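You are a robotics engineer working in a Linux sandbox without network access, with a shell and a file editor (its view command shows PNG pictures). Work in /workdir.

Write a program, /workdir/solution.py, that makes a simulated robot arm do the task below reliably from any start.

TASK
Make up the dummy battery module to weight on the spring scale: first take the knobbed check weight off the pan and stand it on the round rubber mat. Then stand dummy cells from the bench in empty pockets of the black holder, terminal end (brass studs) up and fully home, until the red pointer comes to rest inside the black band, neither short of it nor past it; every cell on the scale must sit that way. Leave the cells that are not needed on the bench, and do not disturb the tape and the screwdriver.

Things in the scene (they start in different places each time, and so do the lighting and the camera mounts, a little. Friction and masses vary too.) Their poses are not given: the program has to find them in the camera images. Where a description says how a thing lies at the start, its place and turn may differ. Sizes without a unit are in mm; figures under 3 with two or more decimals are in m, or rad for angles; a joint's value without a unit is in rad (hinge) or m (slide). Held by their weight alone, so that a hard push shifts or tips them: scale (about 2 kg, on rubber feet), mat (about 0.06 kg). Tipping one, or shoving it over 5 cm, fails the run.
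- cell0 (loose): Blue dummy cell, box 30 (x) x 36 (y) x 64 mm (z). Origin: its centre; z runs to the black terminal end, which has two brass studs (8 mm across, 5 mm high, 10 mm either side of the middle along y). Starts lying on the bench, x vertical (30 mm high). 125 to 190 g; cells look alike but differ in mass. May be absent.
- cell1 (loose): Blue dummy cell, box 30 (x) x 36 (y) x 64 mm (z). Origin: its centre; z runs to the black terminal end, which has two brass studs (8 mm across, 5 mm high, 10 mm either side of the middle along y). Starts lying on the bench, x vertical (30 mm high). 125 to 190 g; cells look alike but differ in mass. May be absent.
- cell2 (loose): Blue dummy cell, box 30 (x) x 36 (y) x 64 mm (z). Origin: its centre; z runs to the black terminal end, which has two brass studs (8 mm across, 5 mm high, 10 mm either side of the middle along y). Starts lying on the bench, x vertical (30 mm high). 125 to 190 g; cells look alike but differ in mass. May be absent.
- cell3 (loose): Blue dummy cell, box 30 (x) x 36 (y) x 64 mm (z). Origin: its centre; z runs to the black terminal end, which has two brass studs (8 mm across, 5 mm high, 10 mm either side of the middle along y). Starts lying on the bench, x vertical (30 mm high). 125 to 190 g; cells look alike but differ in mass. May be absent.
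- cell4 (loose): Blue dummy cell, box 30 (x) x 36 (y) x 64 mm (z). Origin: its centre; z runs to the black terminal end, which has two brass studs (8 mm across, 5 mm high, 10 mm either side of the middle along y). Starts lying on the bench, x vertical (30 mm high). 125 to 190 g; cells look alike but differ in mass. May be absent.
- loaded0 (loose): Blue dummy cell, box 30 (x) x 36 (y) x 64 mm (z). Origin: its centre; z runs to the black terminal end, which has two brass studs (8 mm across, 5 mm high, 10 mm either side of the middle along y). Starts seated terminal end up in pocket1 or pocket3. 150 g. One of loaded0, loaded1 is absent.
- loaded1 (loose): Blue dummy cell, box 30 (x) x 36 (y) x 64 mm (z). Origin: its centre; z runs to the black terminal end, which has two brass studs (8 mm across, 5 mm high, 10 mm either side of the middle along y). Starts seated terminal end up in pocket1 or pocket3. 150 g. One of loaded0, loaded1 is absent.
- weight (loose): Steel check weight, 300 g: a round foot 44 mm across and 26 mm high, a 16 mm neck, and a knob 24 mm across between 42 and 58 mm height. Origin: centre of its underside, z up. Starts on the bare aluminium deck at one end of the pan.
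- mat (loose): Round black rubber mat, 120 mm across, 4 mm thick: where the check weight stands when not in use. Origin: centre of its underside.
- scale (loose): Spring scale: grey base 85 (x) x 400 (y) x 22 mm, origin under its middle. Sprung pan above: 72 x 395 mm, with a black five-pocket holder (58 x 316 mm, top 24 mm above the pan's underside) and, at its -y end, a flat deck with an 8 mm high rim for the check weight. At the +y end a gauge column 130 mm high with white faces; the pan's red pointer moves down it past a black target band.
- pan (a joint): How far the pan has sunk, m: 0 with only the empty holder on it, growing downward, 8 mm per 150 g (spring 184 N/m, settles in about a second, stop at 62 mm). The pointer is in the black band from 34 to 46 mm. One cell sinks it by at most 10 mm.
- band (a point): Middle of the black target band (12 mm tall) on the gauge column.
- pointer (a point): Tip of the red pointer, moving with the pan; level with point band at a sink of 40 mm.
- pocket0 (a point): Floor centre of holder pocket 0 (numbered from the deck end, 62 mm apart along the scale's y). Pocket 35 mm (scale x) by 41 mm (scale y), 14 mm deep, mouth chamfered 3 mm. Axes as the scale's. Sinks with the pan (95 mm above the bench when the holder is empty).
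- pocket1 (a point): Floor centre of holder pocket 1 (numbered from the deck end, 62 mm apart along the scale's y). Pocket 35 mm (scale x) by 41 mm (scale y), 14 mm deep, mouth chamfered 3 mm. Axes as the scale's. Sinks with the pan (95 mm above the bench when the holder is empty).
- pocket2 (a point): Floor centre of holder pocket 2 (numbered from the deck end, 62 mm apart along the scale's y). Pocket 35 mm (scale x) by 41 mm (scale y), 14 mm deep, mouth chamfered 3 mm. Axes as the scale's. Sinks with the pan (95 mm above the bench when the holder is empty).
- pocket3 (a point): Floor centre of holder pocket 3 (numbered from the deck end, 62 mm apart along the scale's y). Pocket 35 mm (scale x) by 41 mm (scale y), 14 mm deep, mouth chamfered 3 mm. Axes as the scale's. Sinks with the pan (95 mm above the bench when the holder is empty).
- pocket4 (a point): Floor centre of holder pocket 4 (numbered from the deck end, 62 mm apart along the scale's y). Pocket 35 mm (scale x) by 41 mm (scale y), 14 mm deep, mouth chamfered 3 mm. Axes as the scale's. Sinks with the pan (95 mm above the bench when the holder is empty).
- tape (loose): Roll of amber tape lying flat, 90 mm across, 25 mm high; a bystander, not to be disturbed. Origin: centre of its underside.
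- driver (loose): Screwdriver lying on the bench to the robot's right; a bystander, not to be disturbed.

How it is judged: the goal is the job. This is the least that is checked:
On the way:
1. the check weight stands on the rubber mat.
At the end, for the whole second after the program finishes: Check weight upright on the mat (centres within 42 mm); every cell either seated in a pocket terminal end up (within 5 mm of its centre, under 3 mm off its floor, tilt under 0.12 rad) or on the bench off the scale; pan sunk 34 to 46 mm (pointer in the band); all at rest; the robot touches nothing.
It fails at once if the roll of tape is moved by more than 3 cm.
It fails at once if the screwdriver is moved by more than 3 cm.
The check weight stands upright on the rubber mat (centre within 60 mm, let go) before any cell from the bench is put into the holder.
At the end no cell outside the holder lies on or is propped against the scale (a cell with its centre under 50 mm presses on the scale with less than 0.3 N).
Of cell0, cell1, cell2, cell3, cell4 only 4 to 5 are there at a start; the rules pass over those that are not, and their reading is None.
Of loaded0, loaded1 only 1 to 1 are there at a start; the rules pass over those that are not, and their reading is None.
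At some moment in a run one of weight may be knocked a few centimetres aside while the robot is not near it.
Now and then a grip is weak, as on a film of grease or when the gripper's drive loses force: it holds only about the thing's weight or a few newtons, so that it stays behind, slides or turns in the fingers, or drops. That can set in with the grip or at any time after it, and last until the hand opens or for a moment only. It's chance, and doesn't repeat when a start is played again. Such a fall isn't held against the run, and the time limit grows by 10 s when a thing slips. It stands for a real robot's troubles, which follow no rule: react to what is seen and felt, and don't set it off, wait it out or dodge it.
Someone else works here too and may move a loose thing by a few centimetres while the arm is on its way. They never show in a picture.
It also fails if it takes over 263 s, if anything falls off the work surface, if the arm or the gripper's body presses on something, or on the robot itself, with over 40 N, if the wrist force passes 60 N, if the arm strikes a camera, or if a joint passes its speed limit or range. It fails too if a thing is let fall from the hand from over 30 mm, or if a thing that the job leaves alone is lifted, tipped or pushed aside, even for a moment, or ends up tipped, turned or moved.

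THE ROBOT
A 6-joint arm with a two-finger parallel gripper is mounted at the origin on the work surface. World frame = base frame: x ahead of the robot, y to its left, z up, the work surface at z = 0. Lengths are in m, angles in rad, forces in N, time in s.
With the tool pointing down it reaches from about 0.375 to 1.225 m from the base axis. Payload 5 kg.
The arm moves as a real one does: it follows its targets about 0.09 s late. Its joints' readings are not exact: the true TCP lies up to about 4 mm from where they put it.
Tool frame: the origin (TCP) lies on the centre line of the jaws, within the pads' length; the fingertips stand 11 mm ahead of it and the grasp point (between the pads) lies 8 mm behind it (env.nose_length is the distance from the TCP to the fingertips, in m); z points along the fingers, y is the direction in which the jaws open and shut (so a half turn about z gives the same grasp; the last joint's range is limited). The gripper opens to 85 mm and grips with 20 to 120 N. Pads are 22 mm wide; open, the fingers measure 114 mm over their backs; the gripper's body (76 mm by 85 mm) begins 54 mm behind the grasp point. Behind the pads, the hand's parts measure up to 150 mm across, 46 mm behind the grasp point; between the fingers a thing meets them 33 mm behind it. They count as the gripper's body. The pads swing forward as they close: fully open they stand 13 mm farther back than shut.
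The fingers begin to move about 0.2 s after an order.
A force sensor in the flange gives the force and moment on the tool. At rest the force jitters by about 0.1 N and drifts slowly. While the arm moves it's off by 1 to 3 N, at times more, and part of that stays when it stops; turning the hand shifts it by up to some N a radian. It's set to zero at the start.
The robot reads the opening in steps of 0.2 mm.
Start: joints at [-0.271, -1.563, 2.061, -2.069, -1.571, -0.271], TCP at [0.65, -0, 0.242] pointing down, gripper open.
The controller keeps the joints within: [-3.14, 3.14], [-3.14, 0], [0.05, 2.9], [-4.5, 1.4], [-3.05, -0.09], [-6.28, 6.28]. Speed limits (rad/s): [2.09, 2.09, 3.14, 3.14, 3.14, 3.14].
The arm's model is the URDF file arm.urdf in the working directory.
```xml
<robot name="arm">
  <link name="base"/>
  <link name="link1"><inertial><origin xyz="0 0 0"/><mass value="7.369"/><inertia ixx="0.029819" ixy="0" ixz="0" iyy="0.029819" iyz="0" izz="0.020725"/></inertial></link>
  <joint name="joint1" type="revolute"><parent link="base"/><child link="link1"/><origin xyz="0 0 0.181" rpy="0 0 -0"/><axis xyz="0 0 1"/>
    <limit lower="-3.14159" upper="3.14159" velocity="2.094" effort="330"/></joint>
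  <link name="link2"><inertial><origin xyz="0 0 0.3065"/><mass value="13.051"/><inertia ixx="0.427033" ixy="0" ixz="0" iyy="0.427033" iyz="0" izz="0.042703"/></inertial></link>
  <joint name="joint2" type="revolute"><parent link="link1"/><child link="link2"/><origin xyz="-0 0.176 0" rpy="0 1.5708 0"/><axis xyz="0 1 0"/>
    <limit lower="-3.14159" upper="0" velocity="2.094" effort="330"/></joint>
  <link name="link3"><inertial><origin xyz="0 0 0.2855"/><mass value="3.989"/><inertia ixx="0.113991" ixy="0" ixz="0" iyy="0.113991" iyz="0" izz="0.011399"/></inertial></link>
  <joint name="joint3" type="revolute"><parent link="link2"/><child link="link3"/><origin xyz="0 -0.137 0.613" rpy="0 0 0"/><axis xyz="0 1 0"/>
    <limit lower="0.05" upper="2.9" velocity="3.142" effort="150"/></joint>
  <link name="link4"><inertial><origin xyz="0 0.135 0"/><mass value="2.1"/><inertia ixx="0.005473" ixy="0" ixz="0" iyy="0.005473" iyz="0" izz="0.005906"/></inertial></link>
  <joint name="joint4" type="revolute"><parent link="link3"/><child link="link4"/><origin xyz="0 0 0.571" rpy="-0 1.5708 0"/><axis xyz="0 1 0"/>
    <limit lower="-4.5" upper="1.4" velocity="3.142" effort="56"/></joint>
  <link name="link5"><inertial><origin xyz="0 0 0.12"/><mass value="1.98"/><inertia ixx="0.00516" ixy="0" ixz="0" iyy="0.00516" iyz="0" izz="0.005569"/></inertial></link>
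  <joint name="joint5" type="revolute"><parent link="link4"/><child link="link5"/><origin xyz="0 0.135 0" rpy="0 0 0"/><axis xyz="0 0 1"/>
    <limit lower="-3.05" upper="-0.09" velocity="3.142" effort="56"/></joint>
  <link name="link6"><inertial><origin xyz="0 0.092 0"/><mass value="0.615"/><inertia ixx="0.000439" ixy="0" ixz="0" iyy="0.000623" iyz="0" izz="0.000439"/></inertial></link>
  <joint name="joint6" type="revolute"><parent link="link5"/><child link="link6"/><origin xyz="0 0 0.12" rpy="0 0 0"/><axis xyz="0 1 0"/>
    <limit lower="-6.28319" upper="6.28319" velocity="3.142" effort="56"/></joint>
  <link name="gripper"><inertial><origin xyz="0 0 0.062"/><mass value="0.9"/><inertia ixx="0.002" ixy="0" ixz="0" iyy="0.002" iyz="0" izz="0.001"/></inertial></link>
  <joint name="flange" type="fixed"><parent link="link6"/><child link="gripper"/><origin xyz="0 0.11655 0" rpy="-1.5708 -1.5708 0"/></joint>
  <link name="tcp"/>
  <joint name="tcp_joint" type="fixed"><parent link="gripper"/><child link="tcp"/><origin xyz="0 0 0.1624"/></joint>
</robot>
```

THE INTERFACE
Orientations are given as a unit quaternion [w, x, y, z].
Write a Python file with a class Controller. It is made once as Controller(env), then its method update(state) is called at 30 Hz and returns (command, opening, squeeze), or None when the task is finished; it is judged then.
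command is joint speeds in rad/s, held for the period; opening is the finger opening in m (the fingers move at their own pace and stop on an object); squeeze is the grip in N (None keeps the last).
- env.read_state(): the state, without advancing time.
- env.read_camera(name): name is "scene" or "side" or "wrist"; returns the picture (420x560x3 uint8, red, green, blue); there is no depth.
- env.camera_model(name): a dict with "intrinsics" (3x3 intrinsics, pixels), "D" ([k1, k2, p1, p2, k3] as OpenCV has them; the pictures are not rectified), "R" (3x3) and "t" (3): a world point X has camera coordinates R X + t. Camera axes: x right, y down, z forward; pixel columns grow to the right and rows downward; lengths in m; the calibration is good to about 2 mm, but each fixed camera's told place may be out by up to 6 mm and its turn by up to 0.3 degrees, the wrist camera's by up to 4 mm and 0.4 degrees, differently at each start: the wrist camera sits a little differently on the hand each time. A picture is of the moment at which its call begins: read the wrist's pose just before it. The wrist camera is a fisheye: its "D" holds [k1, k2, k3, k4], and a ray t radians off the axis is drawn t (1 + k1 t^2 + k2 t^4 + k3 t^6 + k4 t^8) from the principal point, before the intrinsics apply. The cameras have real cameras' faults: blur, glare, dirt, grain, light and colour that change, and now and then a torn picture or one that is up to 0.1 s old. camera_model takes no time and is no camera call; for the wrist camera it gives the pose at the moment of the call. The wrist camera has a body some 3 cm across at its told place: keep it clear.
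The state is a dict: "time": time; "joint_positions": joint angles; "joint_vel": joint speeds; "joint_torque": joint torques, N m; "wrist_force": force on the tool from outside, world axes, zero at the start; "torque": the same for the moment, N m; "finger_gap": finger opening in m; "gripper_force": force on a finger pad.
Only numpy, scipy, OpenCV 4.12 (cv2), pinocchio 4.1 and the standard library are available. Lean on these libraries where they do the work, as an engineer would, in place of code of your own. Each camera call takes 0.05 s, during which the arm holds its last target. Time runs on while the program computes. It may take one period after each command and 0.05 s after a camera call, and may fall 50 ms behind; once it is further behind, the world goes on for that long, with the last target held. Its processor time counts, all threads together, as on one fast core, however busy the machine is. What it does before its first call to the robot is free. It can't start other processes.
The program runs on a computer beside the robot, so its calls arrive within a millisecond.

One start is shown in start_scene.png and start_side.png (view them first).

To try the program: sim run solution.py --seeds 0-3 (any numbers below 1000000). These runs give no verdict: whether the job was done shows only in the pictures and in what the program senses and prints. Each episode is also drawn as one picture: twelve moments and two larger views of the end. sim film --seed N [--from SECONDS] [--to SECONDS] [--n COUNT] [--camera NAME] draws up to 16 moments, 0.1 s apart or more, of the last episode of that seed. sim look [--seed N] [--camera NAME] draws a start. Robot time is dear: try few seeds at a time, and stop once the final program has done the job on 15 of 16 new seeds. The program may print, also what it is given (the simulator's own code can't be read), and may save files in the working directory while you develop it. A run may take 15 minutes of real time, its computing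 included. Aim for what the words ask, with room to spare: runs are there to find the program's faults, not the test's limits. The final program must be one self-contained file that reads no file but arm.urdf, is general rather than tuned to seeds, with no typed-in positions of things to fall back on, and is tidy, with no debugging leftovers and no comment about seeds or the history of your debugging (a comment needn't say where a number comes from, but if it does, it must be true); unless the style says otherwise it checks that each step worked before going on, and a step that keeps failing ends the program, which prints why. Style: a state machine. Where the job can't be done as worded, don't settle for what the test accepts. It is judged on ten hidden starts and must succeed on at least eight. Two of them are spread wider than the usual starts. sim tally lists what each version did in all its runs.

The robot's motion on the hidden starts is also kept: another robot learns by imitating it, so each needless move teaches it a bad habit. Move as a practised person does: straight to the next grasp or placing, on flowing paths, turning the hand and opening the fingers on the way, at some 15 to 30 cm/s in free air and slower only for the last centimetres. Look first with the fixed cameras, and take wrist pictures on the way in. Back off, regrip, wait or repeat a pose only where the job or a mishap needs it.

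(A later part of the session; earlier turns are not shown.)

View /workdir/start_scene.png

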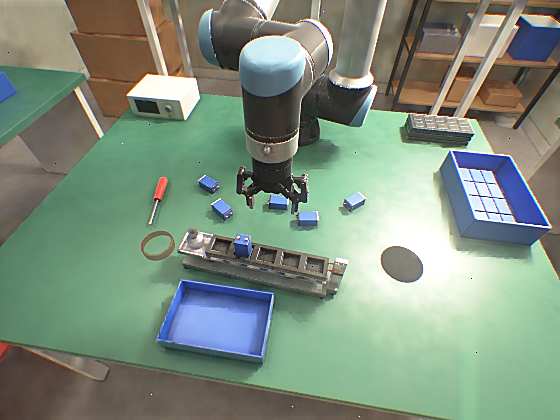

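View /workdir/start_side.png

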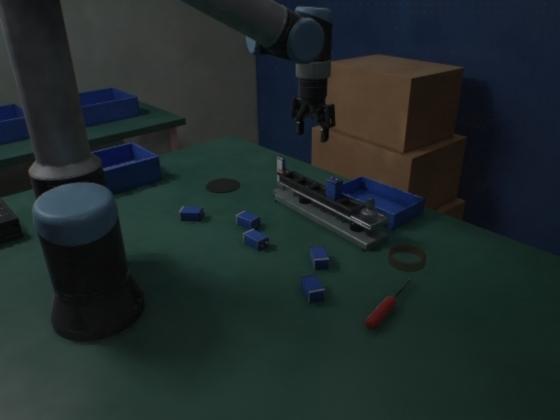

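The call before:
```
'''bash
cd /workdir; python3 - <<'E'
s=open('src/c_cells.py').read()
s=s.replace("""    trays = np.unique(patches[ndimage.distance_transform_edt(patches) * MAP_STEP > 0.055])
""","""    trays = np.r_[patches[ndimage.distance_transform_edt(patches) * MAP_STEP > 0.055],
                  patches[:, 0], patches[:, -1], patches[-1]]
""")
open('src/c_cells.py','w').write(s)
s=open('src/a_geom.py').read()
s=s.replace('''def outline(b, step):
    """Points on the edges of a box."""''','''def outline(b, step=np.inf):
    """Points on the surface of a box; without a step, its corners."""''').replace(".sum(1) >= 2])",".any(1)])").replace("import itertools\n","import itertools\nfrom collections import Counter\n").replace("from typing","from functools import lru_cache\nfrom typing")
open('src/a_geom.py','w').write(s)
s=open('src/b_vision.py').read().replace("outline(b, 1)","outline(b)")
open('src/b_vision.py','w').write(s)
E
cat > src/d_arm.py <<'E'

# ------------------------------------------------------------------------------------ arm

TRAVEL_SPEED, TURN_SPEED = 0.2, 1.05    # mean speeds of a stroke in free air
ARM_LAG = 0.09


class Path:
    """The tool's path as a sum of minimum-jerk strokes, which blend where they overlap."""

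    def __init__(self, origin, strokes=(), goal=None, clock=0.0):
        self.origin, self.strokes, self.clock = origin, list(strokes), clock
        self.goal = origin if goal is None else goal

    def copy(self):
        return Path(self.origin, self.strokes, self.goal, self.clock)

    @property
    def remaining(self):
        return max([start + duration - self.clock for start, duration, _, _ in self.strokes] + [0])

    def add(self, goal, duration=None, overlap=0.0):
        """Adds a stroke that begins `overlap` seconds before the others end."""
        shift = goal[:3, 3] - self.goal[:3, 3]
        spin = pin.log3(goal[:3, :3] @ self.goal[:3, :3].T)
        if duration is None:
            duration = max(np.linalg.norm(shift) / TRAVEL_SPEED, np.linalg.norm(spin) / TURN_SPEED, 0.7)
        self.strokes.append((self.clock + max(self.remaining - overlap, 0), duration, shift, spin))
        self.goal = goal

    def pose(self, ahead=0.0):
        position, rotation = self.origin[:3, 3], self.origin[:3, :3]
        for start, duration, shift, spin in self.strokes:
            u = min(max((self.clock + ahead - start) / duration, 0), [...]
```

```text
seed 2: ran (55.17 s, 0.93 s of it while the program computed)
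  peaks (forces smoothed over 0.04 s; joint_speed as a share of its limit): {'wrist_N': 31.35, 'joint_speed': 0.68}; upsets: ['mat was moved 19 mm at 5.9 s', 'weight knocked at 44.2 s']
  printed:
    39.2 s: the cell did not go into its pocket
    41.4 s: the cell did not go into its pocket
    45.1 s: the pointer is short of the band and no cell or pocket is left
    46.7 s: the pointer is short of the band and no cell or pocket is left
    48.4 s: the pointer is short of the band and no cell or pocket is left
    50.1 s: the pointer is short of the band and no cell or pocket is left
    51.8 s: the pointer is short of the band and no cell or pocket is left
    53.5 s: the pointer is short of the band and no cell or pocket is left
    Stopped: the pointer is short of the band and no cell or pocket is left, 6 times.
    log 23083
seed 2 drawn, picture: /workdir/pics/film_8_2.png
1 run
  0.00    fit#0 fit_mount/first_look [0] q=0.95 [645.2  -0.  242.5] d [-4.8  0.   0.1] 0.0deg 
  0.00    fit#9 fit_scale/first_look [0] q=0.82 [647.2 -44.7   1.2] d [-0.  -0.2 -0.9] 0.0deg sink 24.0
  0.00    fit#10 fit_scale/first_look [1] q=0.84 [643.1 -40.4  -1.3] d [-4.1  4.2 -2.5] 0.0deg sink 24.0
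  0.00    fit#11 fit_scale/first_look [2] q=0.72 [645.5 -39.9   3.5] d [-1.7  4.7  2.3] 0.0deg sink 24.0
  0.00    fit#12 fit_mat/first_look [0, 1, 2] q=0.90 [558.3 405.5   0. ] d [-1.7 -4.5  0. ] 0.0deg 
  0.00    fit#13 locate_weight/find_weight [0, 1, 2] q=0.40 [ 623.8 -239.7    2. ] d [ 0.1 -0.1 -0. ] 0.0deg 
  0.00    fit#14 locate_weight/find_weight [0, 1, 2] q=0.64 [ 626.1 -240.3   68.5] d [-0.1 -0.8  0.3] 0.0deg 
  0.00 > choose seated [1] cells [((411, -272, 15), 0), ((487, -210, 16), 0), ((470, -2, 15), 0), ((528, 254, 15), 0)] 
  0.00 > reach seated [1] cells  grasp 0.03 lean 0 open 54
  2.09    fit#23 locate_weight/follow_thing [3] q=0.71 [ 624.  -240.7   68. ] d [-0.6 -0.3 -0.5] 0.0deg 
  2.84 > grip seated [1] cells  
  3.01    fit#24 fit_scale/check_scale [4] q=0.85 [647.4 -44.6   1. ] d [ 0.2  0.1 -0.2] 0.2deg sink 23.4
  3.39 > put_down seated [1] cells  
  6.92    fit#25 fit_mat/put_down [5] q=0.97 [575.1 400.    0. ] d [16.8 -5.5  0. ] 0.0deg 
  8.70    fit#34 locate_weight/follow_thing [9] q=0.76 [557.4 405.2   3.7] d [-0.7 -0.2 -0.3] 0.0deg 
  8.70 > choose seated [1] cells [((411, -271, 15), 0), ((487, -209, 15), 0), ((470, -5, 15), 0), ((529, 255, 15), 0)] 
  8.70 > reach seated [1] cells  grasp 0.62 lean 45 open 58
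 11.05    fit#35 fit_cell/follow_thing [10] q=0.74 [528.  256.8  14.5] d [-1.2  1.6 -0.6] 1.5deg 
 11.83 > grip seated [1] cells  
 11.97    fit#36 fit_scale/check_scale [11] q=0.84 [647.4 -44.5   0.9] d [ 0.1  0.1 -0.3] 0.2deg sink 7.4
 12.32 > carry seated [1] cells  
 13.05    fit#37 fit_cell/follow_held [12] q=0.97 [529.3 237.6  58. ] d [-0.  -0.1 -0.1] 0.2deg 
 14.07    fit#38 fit_cell/follow_held [13] q=0.95 [553.1 -39.2 130.1] d [ 0.6 -0.  -0.4] 0.9deg 
 14.07 > seat seated [1] cells  
 15.22    fit#39 fit_cell/follow_held [14] q=0.91 [ 634.5 -167.7  145.6] d [-0.1  0.3 -0.1] 0.8deg 
 15.22    fit#40 fit_scale/follow_scale [14] q=0.66 [644.8 -44.7  -0.6] d [-2.4 -0.  -1.8] 0.3deg sink 6.0
 15.30    fit#41 fit_cell/follow_held [15] q=0.91 [ 634.6 -167.6  145.6] d [0. 0. 0.] 0.7deg 
 15.30    fit#42 fit_scale/follow_scale [15] q=0.66 [645.7 -45.5  -2.5] d [ 0.8 -0.8 -1.9] 0.0deg sink 5.8
 15.38    fit#43 fit_cell/follow_held [16] q=0.91 [ 634.6 -167.6  145.6] d [ 0.1 -0.  -0. ] 0.6deg 
 15.38    fit#44 fit_scale/follow_scale [16] q=0.66 [646.  -45.6  -3.1] d [ 0.3 -0.1 -0.6] 0.1deg sink 5.3
 16.53    fit#45 fit_cell/follow_held [17] q=0.48 [ 633.2 -169.1  111.2] d [ 0.6 -0.2  0.9] 0.3deg 
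 16.85 > weigh seated [1] cells  
 16.98    fit#52 fit_scale/follow_scale [18] q=0.61 [645.7 -45.6  -2.9] d [-0.3  0.1  0.3] 0.2deg sink 14.5
 16.98    fit#53 fit_cell/weigh [18] q=0.75 [ 632.8 -168.9  109.7] d [ 0.6 -0.1  0. ] 0.2deg 
 16.98    home [ 0.6 -0.   0. ] tilt 0.2
 16.98 > choose seated [1, 0] cells [((411, -271, 15), 0), ((487, -209, 15), 0), ((470, -5, 15), 0)] 
 16.98 > reach seated [1, 0] cells  grasp 0.57 lean 45 open 58
 19.03    fit#54 fit_cell/follow_thing [19] q=0.82 [ 484.3 -208.9   13.1] d [-2.7  0.1 -2.3] 2.5deg 
 19.82 > grip seated [1, 0] cells  
 19.95    fit#55 fit_scale/check_scale [20] q=0.88 [646.4 -44.5  -3.1] d [ 0.7  1.  -0.2] 0.2deg sink 14.4
 20.30 > carry seated [1, 0] cells  
 21.03    fit#56 fit_cell/follow_held [21] q=0.96 [ 490.9 -195.    56.8] d [ 0.1  0.7 -2.3] 1.3deg 
 21.62    fit#57 fit_cell/follow_held [22] q=0.97 [ 532.9 -119.   100.9] d [ 0.5  0.  -0.8] 0.4deg 
 21.62 > seat seated [1, 0] cells  
 22.77    fit#58 fit_cell/follow_held [23] q=0.88 [649.2 -46.7 133.9] d [ 0.8 -1.2 -0.4] 0.8deg 
 22.77    fit#59 fit_scale/follow_scale [23] q=0.64 [646.3 -45.4  -2.3] d [0.6 0.2 0.6] 0.2deg sink 15.0
 22.85    fit#60 fit_cell/follow_held [24] q=0.88 [649.8 -46.8 133.6] d [ 0.6 -0.1 -0.3] 0.8deg 
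 22.85    fit#61 fit_scale/follow_scale [24] q=0.64 [646.1 -45.3  -1.9] d [-0.2  0.1  0.4] 0.2deg sink 15.2
 24.00    fit#62 fit_cell/follow_held [25] q=0.81 [647.1 -45.3 102.2] d [ 0.4 -0.2  0.6] 1.3deg 
 24.00    fit#63 fit_scale/follow_scale [25] q=0.46 [645.5 -45.8  -1.6] d [-0.6 -0.5  0.3] 0.2deg sink 29.9
 24.32 > weigh seated [1, 0] cells  
 24.42    fit#64 fit_scale/follow_scale [26] q=0.62 [645.7 -45.4  -1.4] d [-0.4 -0.1  0.4] 0.1deg sink 23.7
 24.42    fit#65 fit_cell/weigh [26] q=0.55 [645.8 -44.5 101.9] d [ 0.   0.7 -0. ] 0.7deg 
 24.42    home [-0.1  0.7 -0. ] tilt 0.7
 24.42 > choose seated [1, 0, 2] cells [((411, -271, 15), 0), ((470, -5, 15), 0)] 
 24.42 > reach seated [1, 0, 2] cells  grasp 0.62 lean 45 open 58
 26.67    fit#66 fit_cell/follow_thing [27] q=0.79 [467.5  -6.2  13.6] d [-2.1 -1.1 -1.4] 0.4deg 
 27.42 > grip seated [1, 0, 2] cells  
 27.58    fit#67 fit_scale/check_scale [28] q=0.81 [641.7 -46.1  -1. ] d [-3.9 -0.6  0.4] 0.2deg sink 23.4
 27.90 > carry seated [1, 0, 2] cells  
 28.60    fit#68 fit_cell/follow_held [29] q=0.97 [474.8  -3.6  55.2] d [0.2 1.2 0. ] 0.6deg 
 29.38    fit#69 fit_cell/follow_held [30] q=0.97 [559.9  11.  102.3] d [0.2 0.1 0.2] 0.5deg 
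 29.38 > seat seated [1, 0, 2] cells  
 30.53    fit#70 fit_cell/follow_held [31] q=0.91 [652.2  16.5 129.2] d [-0.3  0.3  0. ] 1.0deg 
 30.53    fit#71 fit_scale/follow_scale [31] q=0.65 [646.1 -45.   -1. ] d [0.4 0.5 0.4] 0.2deg sink 15.4
 30.62    fit#72 fit_cell/follow_held [32] q=0.92 [652.2  16.5 129.2] d [ 0. -0.  0.] 0.7deg 
 30.62    fit#73 fit_scale/follow_scale [32] q=0.65 [646.2 -44.9  -1.3] d [ 0.1  0.  -0.3] 0.1deg sink 15.0
 31.77    fit#74 fit_cell/follow_held [33] q=0.51 [653.4  16.9 104.2] d [ 0.4 -0.1  2. ] 0.1deg 
 32.08 > weigh seated [1, 0, 2] cells  
 32.18    fit#81 fit_scale/follow_scale [34] q=0.63 [645.7 -45.2  -1.2] d [-0.4 -0.2  0.1] 0.2deg sink 24.4
 32.18    fit#82 fit_cell/weigh [34] q=0.75 [653.1  16.7 101.3] d [ 0.4 -0.1 -0. ] 0.3deg 
 32.18    home [ 0.4 -0.  -0. ] tilt 0.3
 32.18 > choose seated [1, 0, 2, 3] cells [((411, -271, 15), 0)] 
 32.18 > reach seated [1, 0, 2, 3] cells  grasp 0.56 lean 45 open 58
 34.43    fit#83 fit_cell/follow_thing [35] q=0.77 [ 407.1 -274.2   15. ] d [-3.8 -2.8 -0.1] 2.3deg 
 35.18 > grip seated [1, 0, 2, 3] cells  
 35.35    fit#84 fit_scale/check_scale [36] q=0.86 [646.9 -44.2  -1.5] d [ 1.2  0.9 -0.3] 0.0deg sink 24.2
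 35.67 > carry seated [1, 0, 2, 3] cells  
 36.37    fit#85 fit_cell/follow_held [37] q=0.92 [ 413.9 -257.2   53.3] d [-0.6  2.1 -3.1] 2.0deg 
 37.28    fit#86 fit_cell/follow_held [38] q=0.95 [529.4 -37.3 107.4] d [ 1.1 -0.1 -1.4] 1.1deg 
 37.28 > seat seated [1, 0, 2, 3] cells  
 38.43    fit#87 fit_cell/follow_held [39] q=0.88 [664.4  77.2 123.5] d [ 0.4 -1.  -0.3] 0.4deg 
 38.43    fit#88 fit_scale/follow_scale [39] q=0.62 [646.4 -44.6  -1.2] d [ 0.7  0.5 -0. ] 0.2deg sink 24.7
 38.52    fit#89 fit_cell/follow_held [40] q=0.89 [664.6  77.2 123.4] d [ 0.2  0.  -0.1] 0.6deg 
 38.52    fit#90 fit_scale/follow_scale [40] q=0.62 [646.5 -44.7  -1.2] d [ 0. -0. -0.] 0.0deg sink 24.6
 39.20 ## 39.2 s: the cell did not go into its pocket
 39.20 > seat seated [1, 0, 2, 3] cells  
 40.18    fit#91 fit_cell/follow_held [42] q=0.90 [659.8  78.6 127.1] d [ 0.  -0.   0.1] 0.7deg 
 40.18    fit#92 fit_scale/follow_scale [42] q=0.62 [646.7 -44.7  -1.2] d [ 0.2 -0.   0. ] 0.1deg sink 24.8
 40.27    fit#93 fit_cell/follow_held [43] q=0.90 [659.9  78.7 127. ] d [ 0.1  0.  -0.1] 0.5deg 
 40.27    fit#94 fit_scale/follow_scale [43] q=0.62 [646.6 -44.7  -1.2] d [-0.  -0.   0.1] 0.0deg sink 24.9
 41.42    fit#95 fit_cell/follow_held [44] q=0.84 [660.1  78.6  93.2] d [-0.  -0.1  0.5] 1.3deg 
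 41.42    fit#96 fit_scale/follow_scale [44] q=0.50 [646.6 -45.1  -1.8] d [-0.  -0.3 -0.7] 0.2deg sink 38.5
 41.42    home [0.5 0.3 6.6] tilt 1.3
 41.42 ## 41.4 s: the cell did not go into its pocket
 41.42 > seat seated [1, 0, 2, 3] cells  
 42.40    fit#97 fit_cell/follow_held [45] q=0.91 [660.1  78.7 126.6] d [ 0.1  0.1 -0.6] 0.5deg 
 42.40    fit#98 fit_scale/follow_scale [45] q=0.64 [646.5 -44.6  -1. ] d [-0.1  0.4  0.9] 0.2deg sink 25.2
 42.48    fit#99 fit_cell/follow_held [46] q=0.92 [660.3  78.7 126.5] d [ 0.2 -0.  -0.1] 0.5deg 
 42.48    fit#100 fit_scale/follow_scale [46] q=0.64 [646.7 -44.7  -1.3] d [ 0.1 -0.1 -0.3] 0.0deg sink 24.9
 43.63    fit#101 fit_cell/follow_held [47] q=0.87 [659.9  78.5  93.2] d [-0.1 -0.1  0.5] 0.7deg 
 43.63    fit#102 fit_scale/follow_scale [47] q=0.48 [646.8 -44.9  -2.1] d [ 0.2 -0.2 -0.8] 0.1deg sink 38.1
 43.95 > weigh seated [1, 0, 2, 3] cells  
 44.08    fit#103 fit_scale/follow_scale [48] q=0.64 [646.2 -44.7  -0.9] d [-0.5  0.   0.4] 0.0deg sink 32.8
 44.08    fit#104 fit_cell/weigh [48] q=0.56 [659.6  78.2  93.3] d [ 0.3 -0.5  0. ] 0.4deg 
 44.08    home [ 0.3 -0.4  0. ] tilt 0.3
 44.93    fit#105 fit_scale/follow_scale [49] q=0.71 [646.5 -44.6  -0.3] d [0.4 0.1 0.6] 0.1deg sink 25.5
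 44.93    pointer 26.0 fit 25.46
 45.02    fit#106 fit_scale/follow_scale [50] q=0.71 [646.6 -44.6  -0.5] d [ 0.1  0.  -0.2] 0.1deg sink 25.3
 45.02    pointer 26.0 fit 25.25
 45.10    fit#107 fit_scale/follow_scale [51] q=0.71 [646.6 -44.6  -0.5] d [ 0. -0. -0.] 0.1deg sink 25.2
 45.10    pointer 26.0 fit 25.22
 45.10 > choose seated [1, 0, 2, 3, 4] cells [] 
 45.10 ## 45.1 s: the pointer is short of the band and no cell or pocket is left
 45.10 > stand_back seated [1, 0, 2, 3, 4] cells  
 46.72 > survey seated [1, 0, 2, 3, 4] cells  
 46.72    fit#108 fit_scale/check_scale [52, 53, 54] q=0.79 [646.3 -44.3  -0.5] d [-0.4  0.3  0. ] 0.3deg sink 25.9
 46.72 > choose seated [1, 0, 2, 3, 4] cells [] 
 46.72 ## 46.7 s: the pointer is short of the band and no cell or pocket is left
 46.72 > stand_back seated [1, 0, 2, 3, 4] cells  
 48.40 > survey seated [1, 0, 2, 3, 4] cells  
 48.40    fit#109 fit_scale/check_scale [55, 56, 57] q=0.80 [647.4 -43.4  -0.3] d [0.8 1.2 0.2] 0.3deg sink 25.2
 48.40 > choose seated [1, 0, 2, 3, 4] cells [] 
 48.40 ## 48.4 s: the pointer is short of the band and no cell or pocket is left
 48.40 > stand_back seated [1, 0, 2, 3, 4] cells  
 50.08 > survey seated [1, 0, 2, 3, 4] cells  
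 50.08    fit#110 fit_scale/check_scale [58, 59, 60] q=0.80 [646.3 -44.3  -0.4] d [-0.3  0.3  0.1] 0.3deg sink 25.9
 50.08 > choose seated [1, 0, 2, 3, 4] cells [] 
 50.08 ## 50.1 s: the pointer is short of the band and no cell or pocket is left
 50.08 > stand_back seated [1, 0, 2, 3, 4] cells  
 51.77 > survey seated [1, 0, 2, 3, 4] cells  
 51.77    fit#111 fit_scale/check_scale [61, 62, 63] q=0.80 [647.4 -43.4  -0.3] d [0.8 1.2 0.2] 0.3deg sink 25.2
 51.77 > choose seated [1, 0, 2, 3, 4] cells [] 
 51.77 ## 51.8 s: the pointer is short of the band and no cell or pocket is left
 51.77 > stand_back seated [1, 0, 2, 3, 4] cells  
 53.45 > survey seated [1, 0, 2, 3, 4] cells  
 53.45    fit#112 fit_scale/check_scale [64, 65, 66] q=0.80 [646.3 -44.3  -0.4] d [-0.3  0.3  0.1] 0.3deg sink 25.9
 53.45 > choose seated [1, 0, 2, 3, 4] cells [] 
 53.45 ## 53.5 s: the pointer is short of the band and no cell or pocket is left
 53.45 ## Stopped: the pointer is short of the band and no cell or pocket is left, 6 times.

real	1m9.008s
user	0m0.028s
sys	0m0.013s
```

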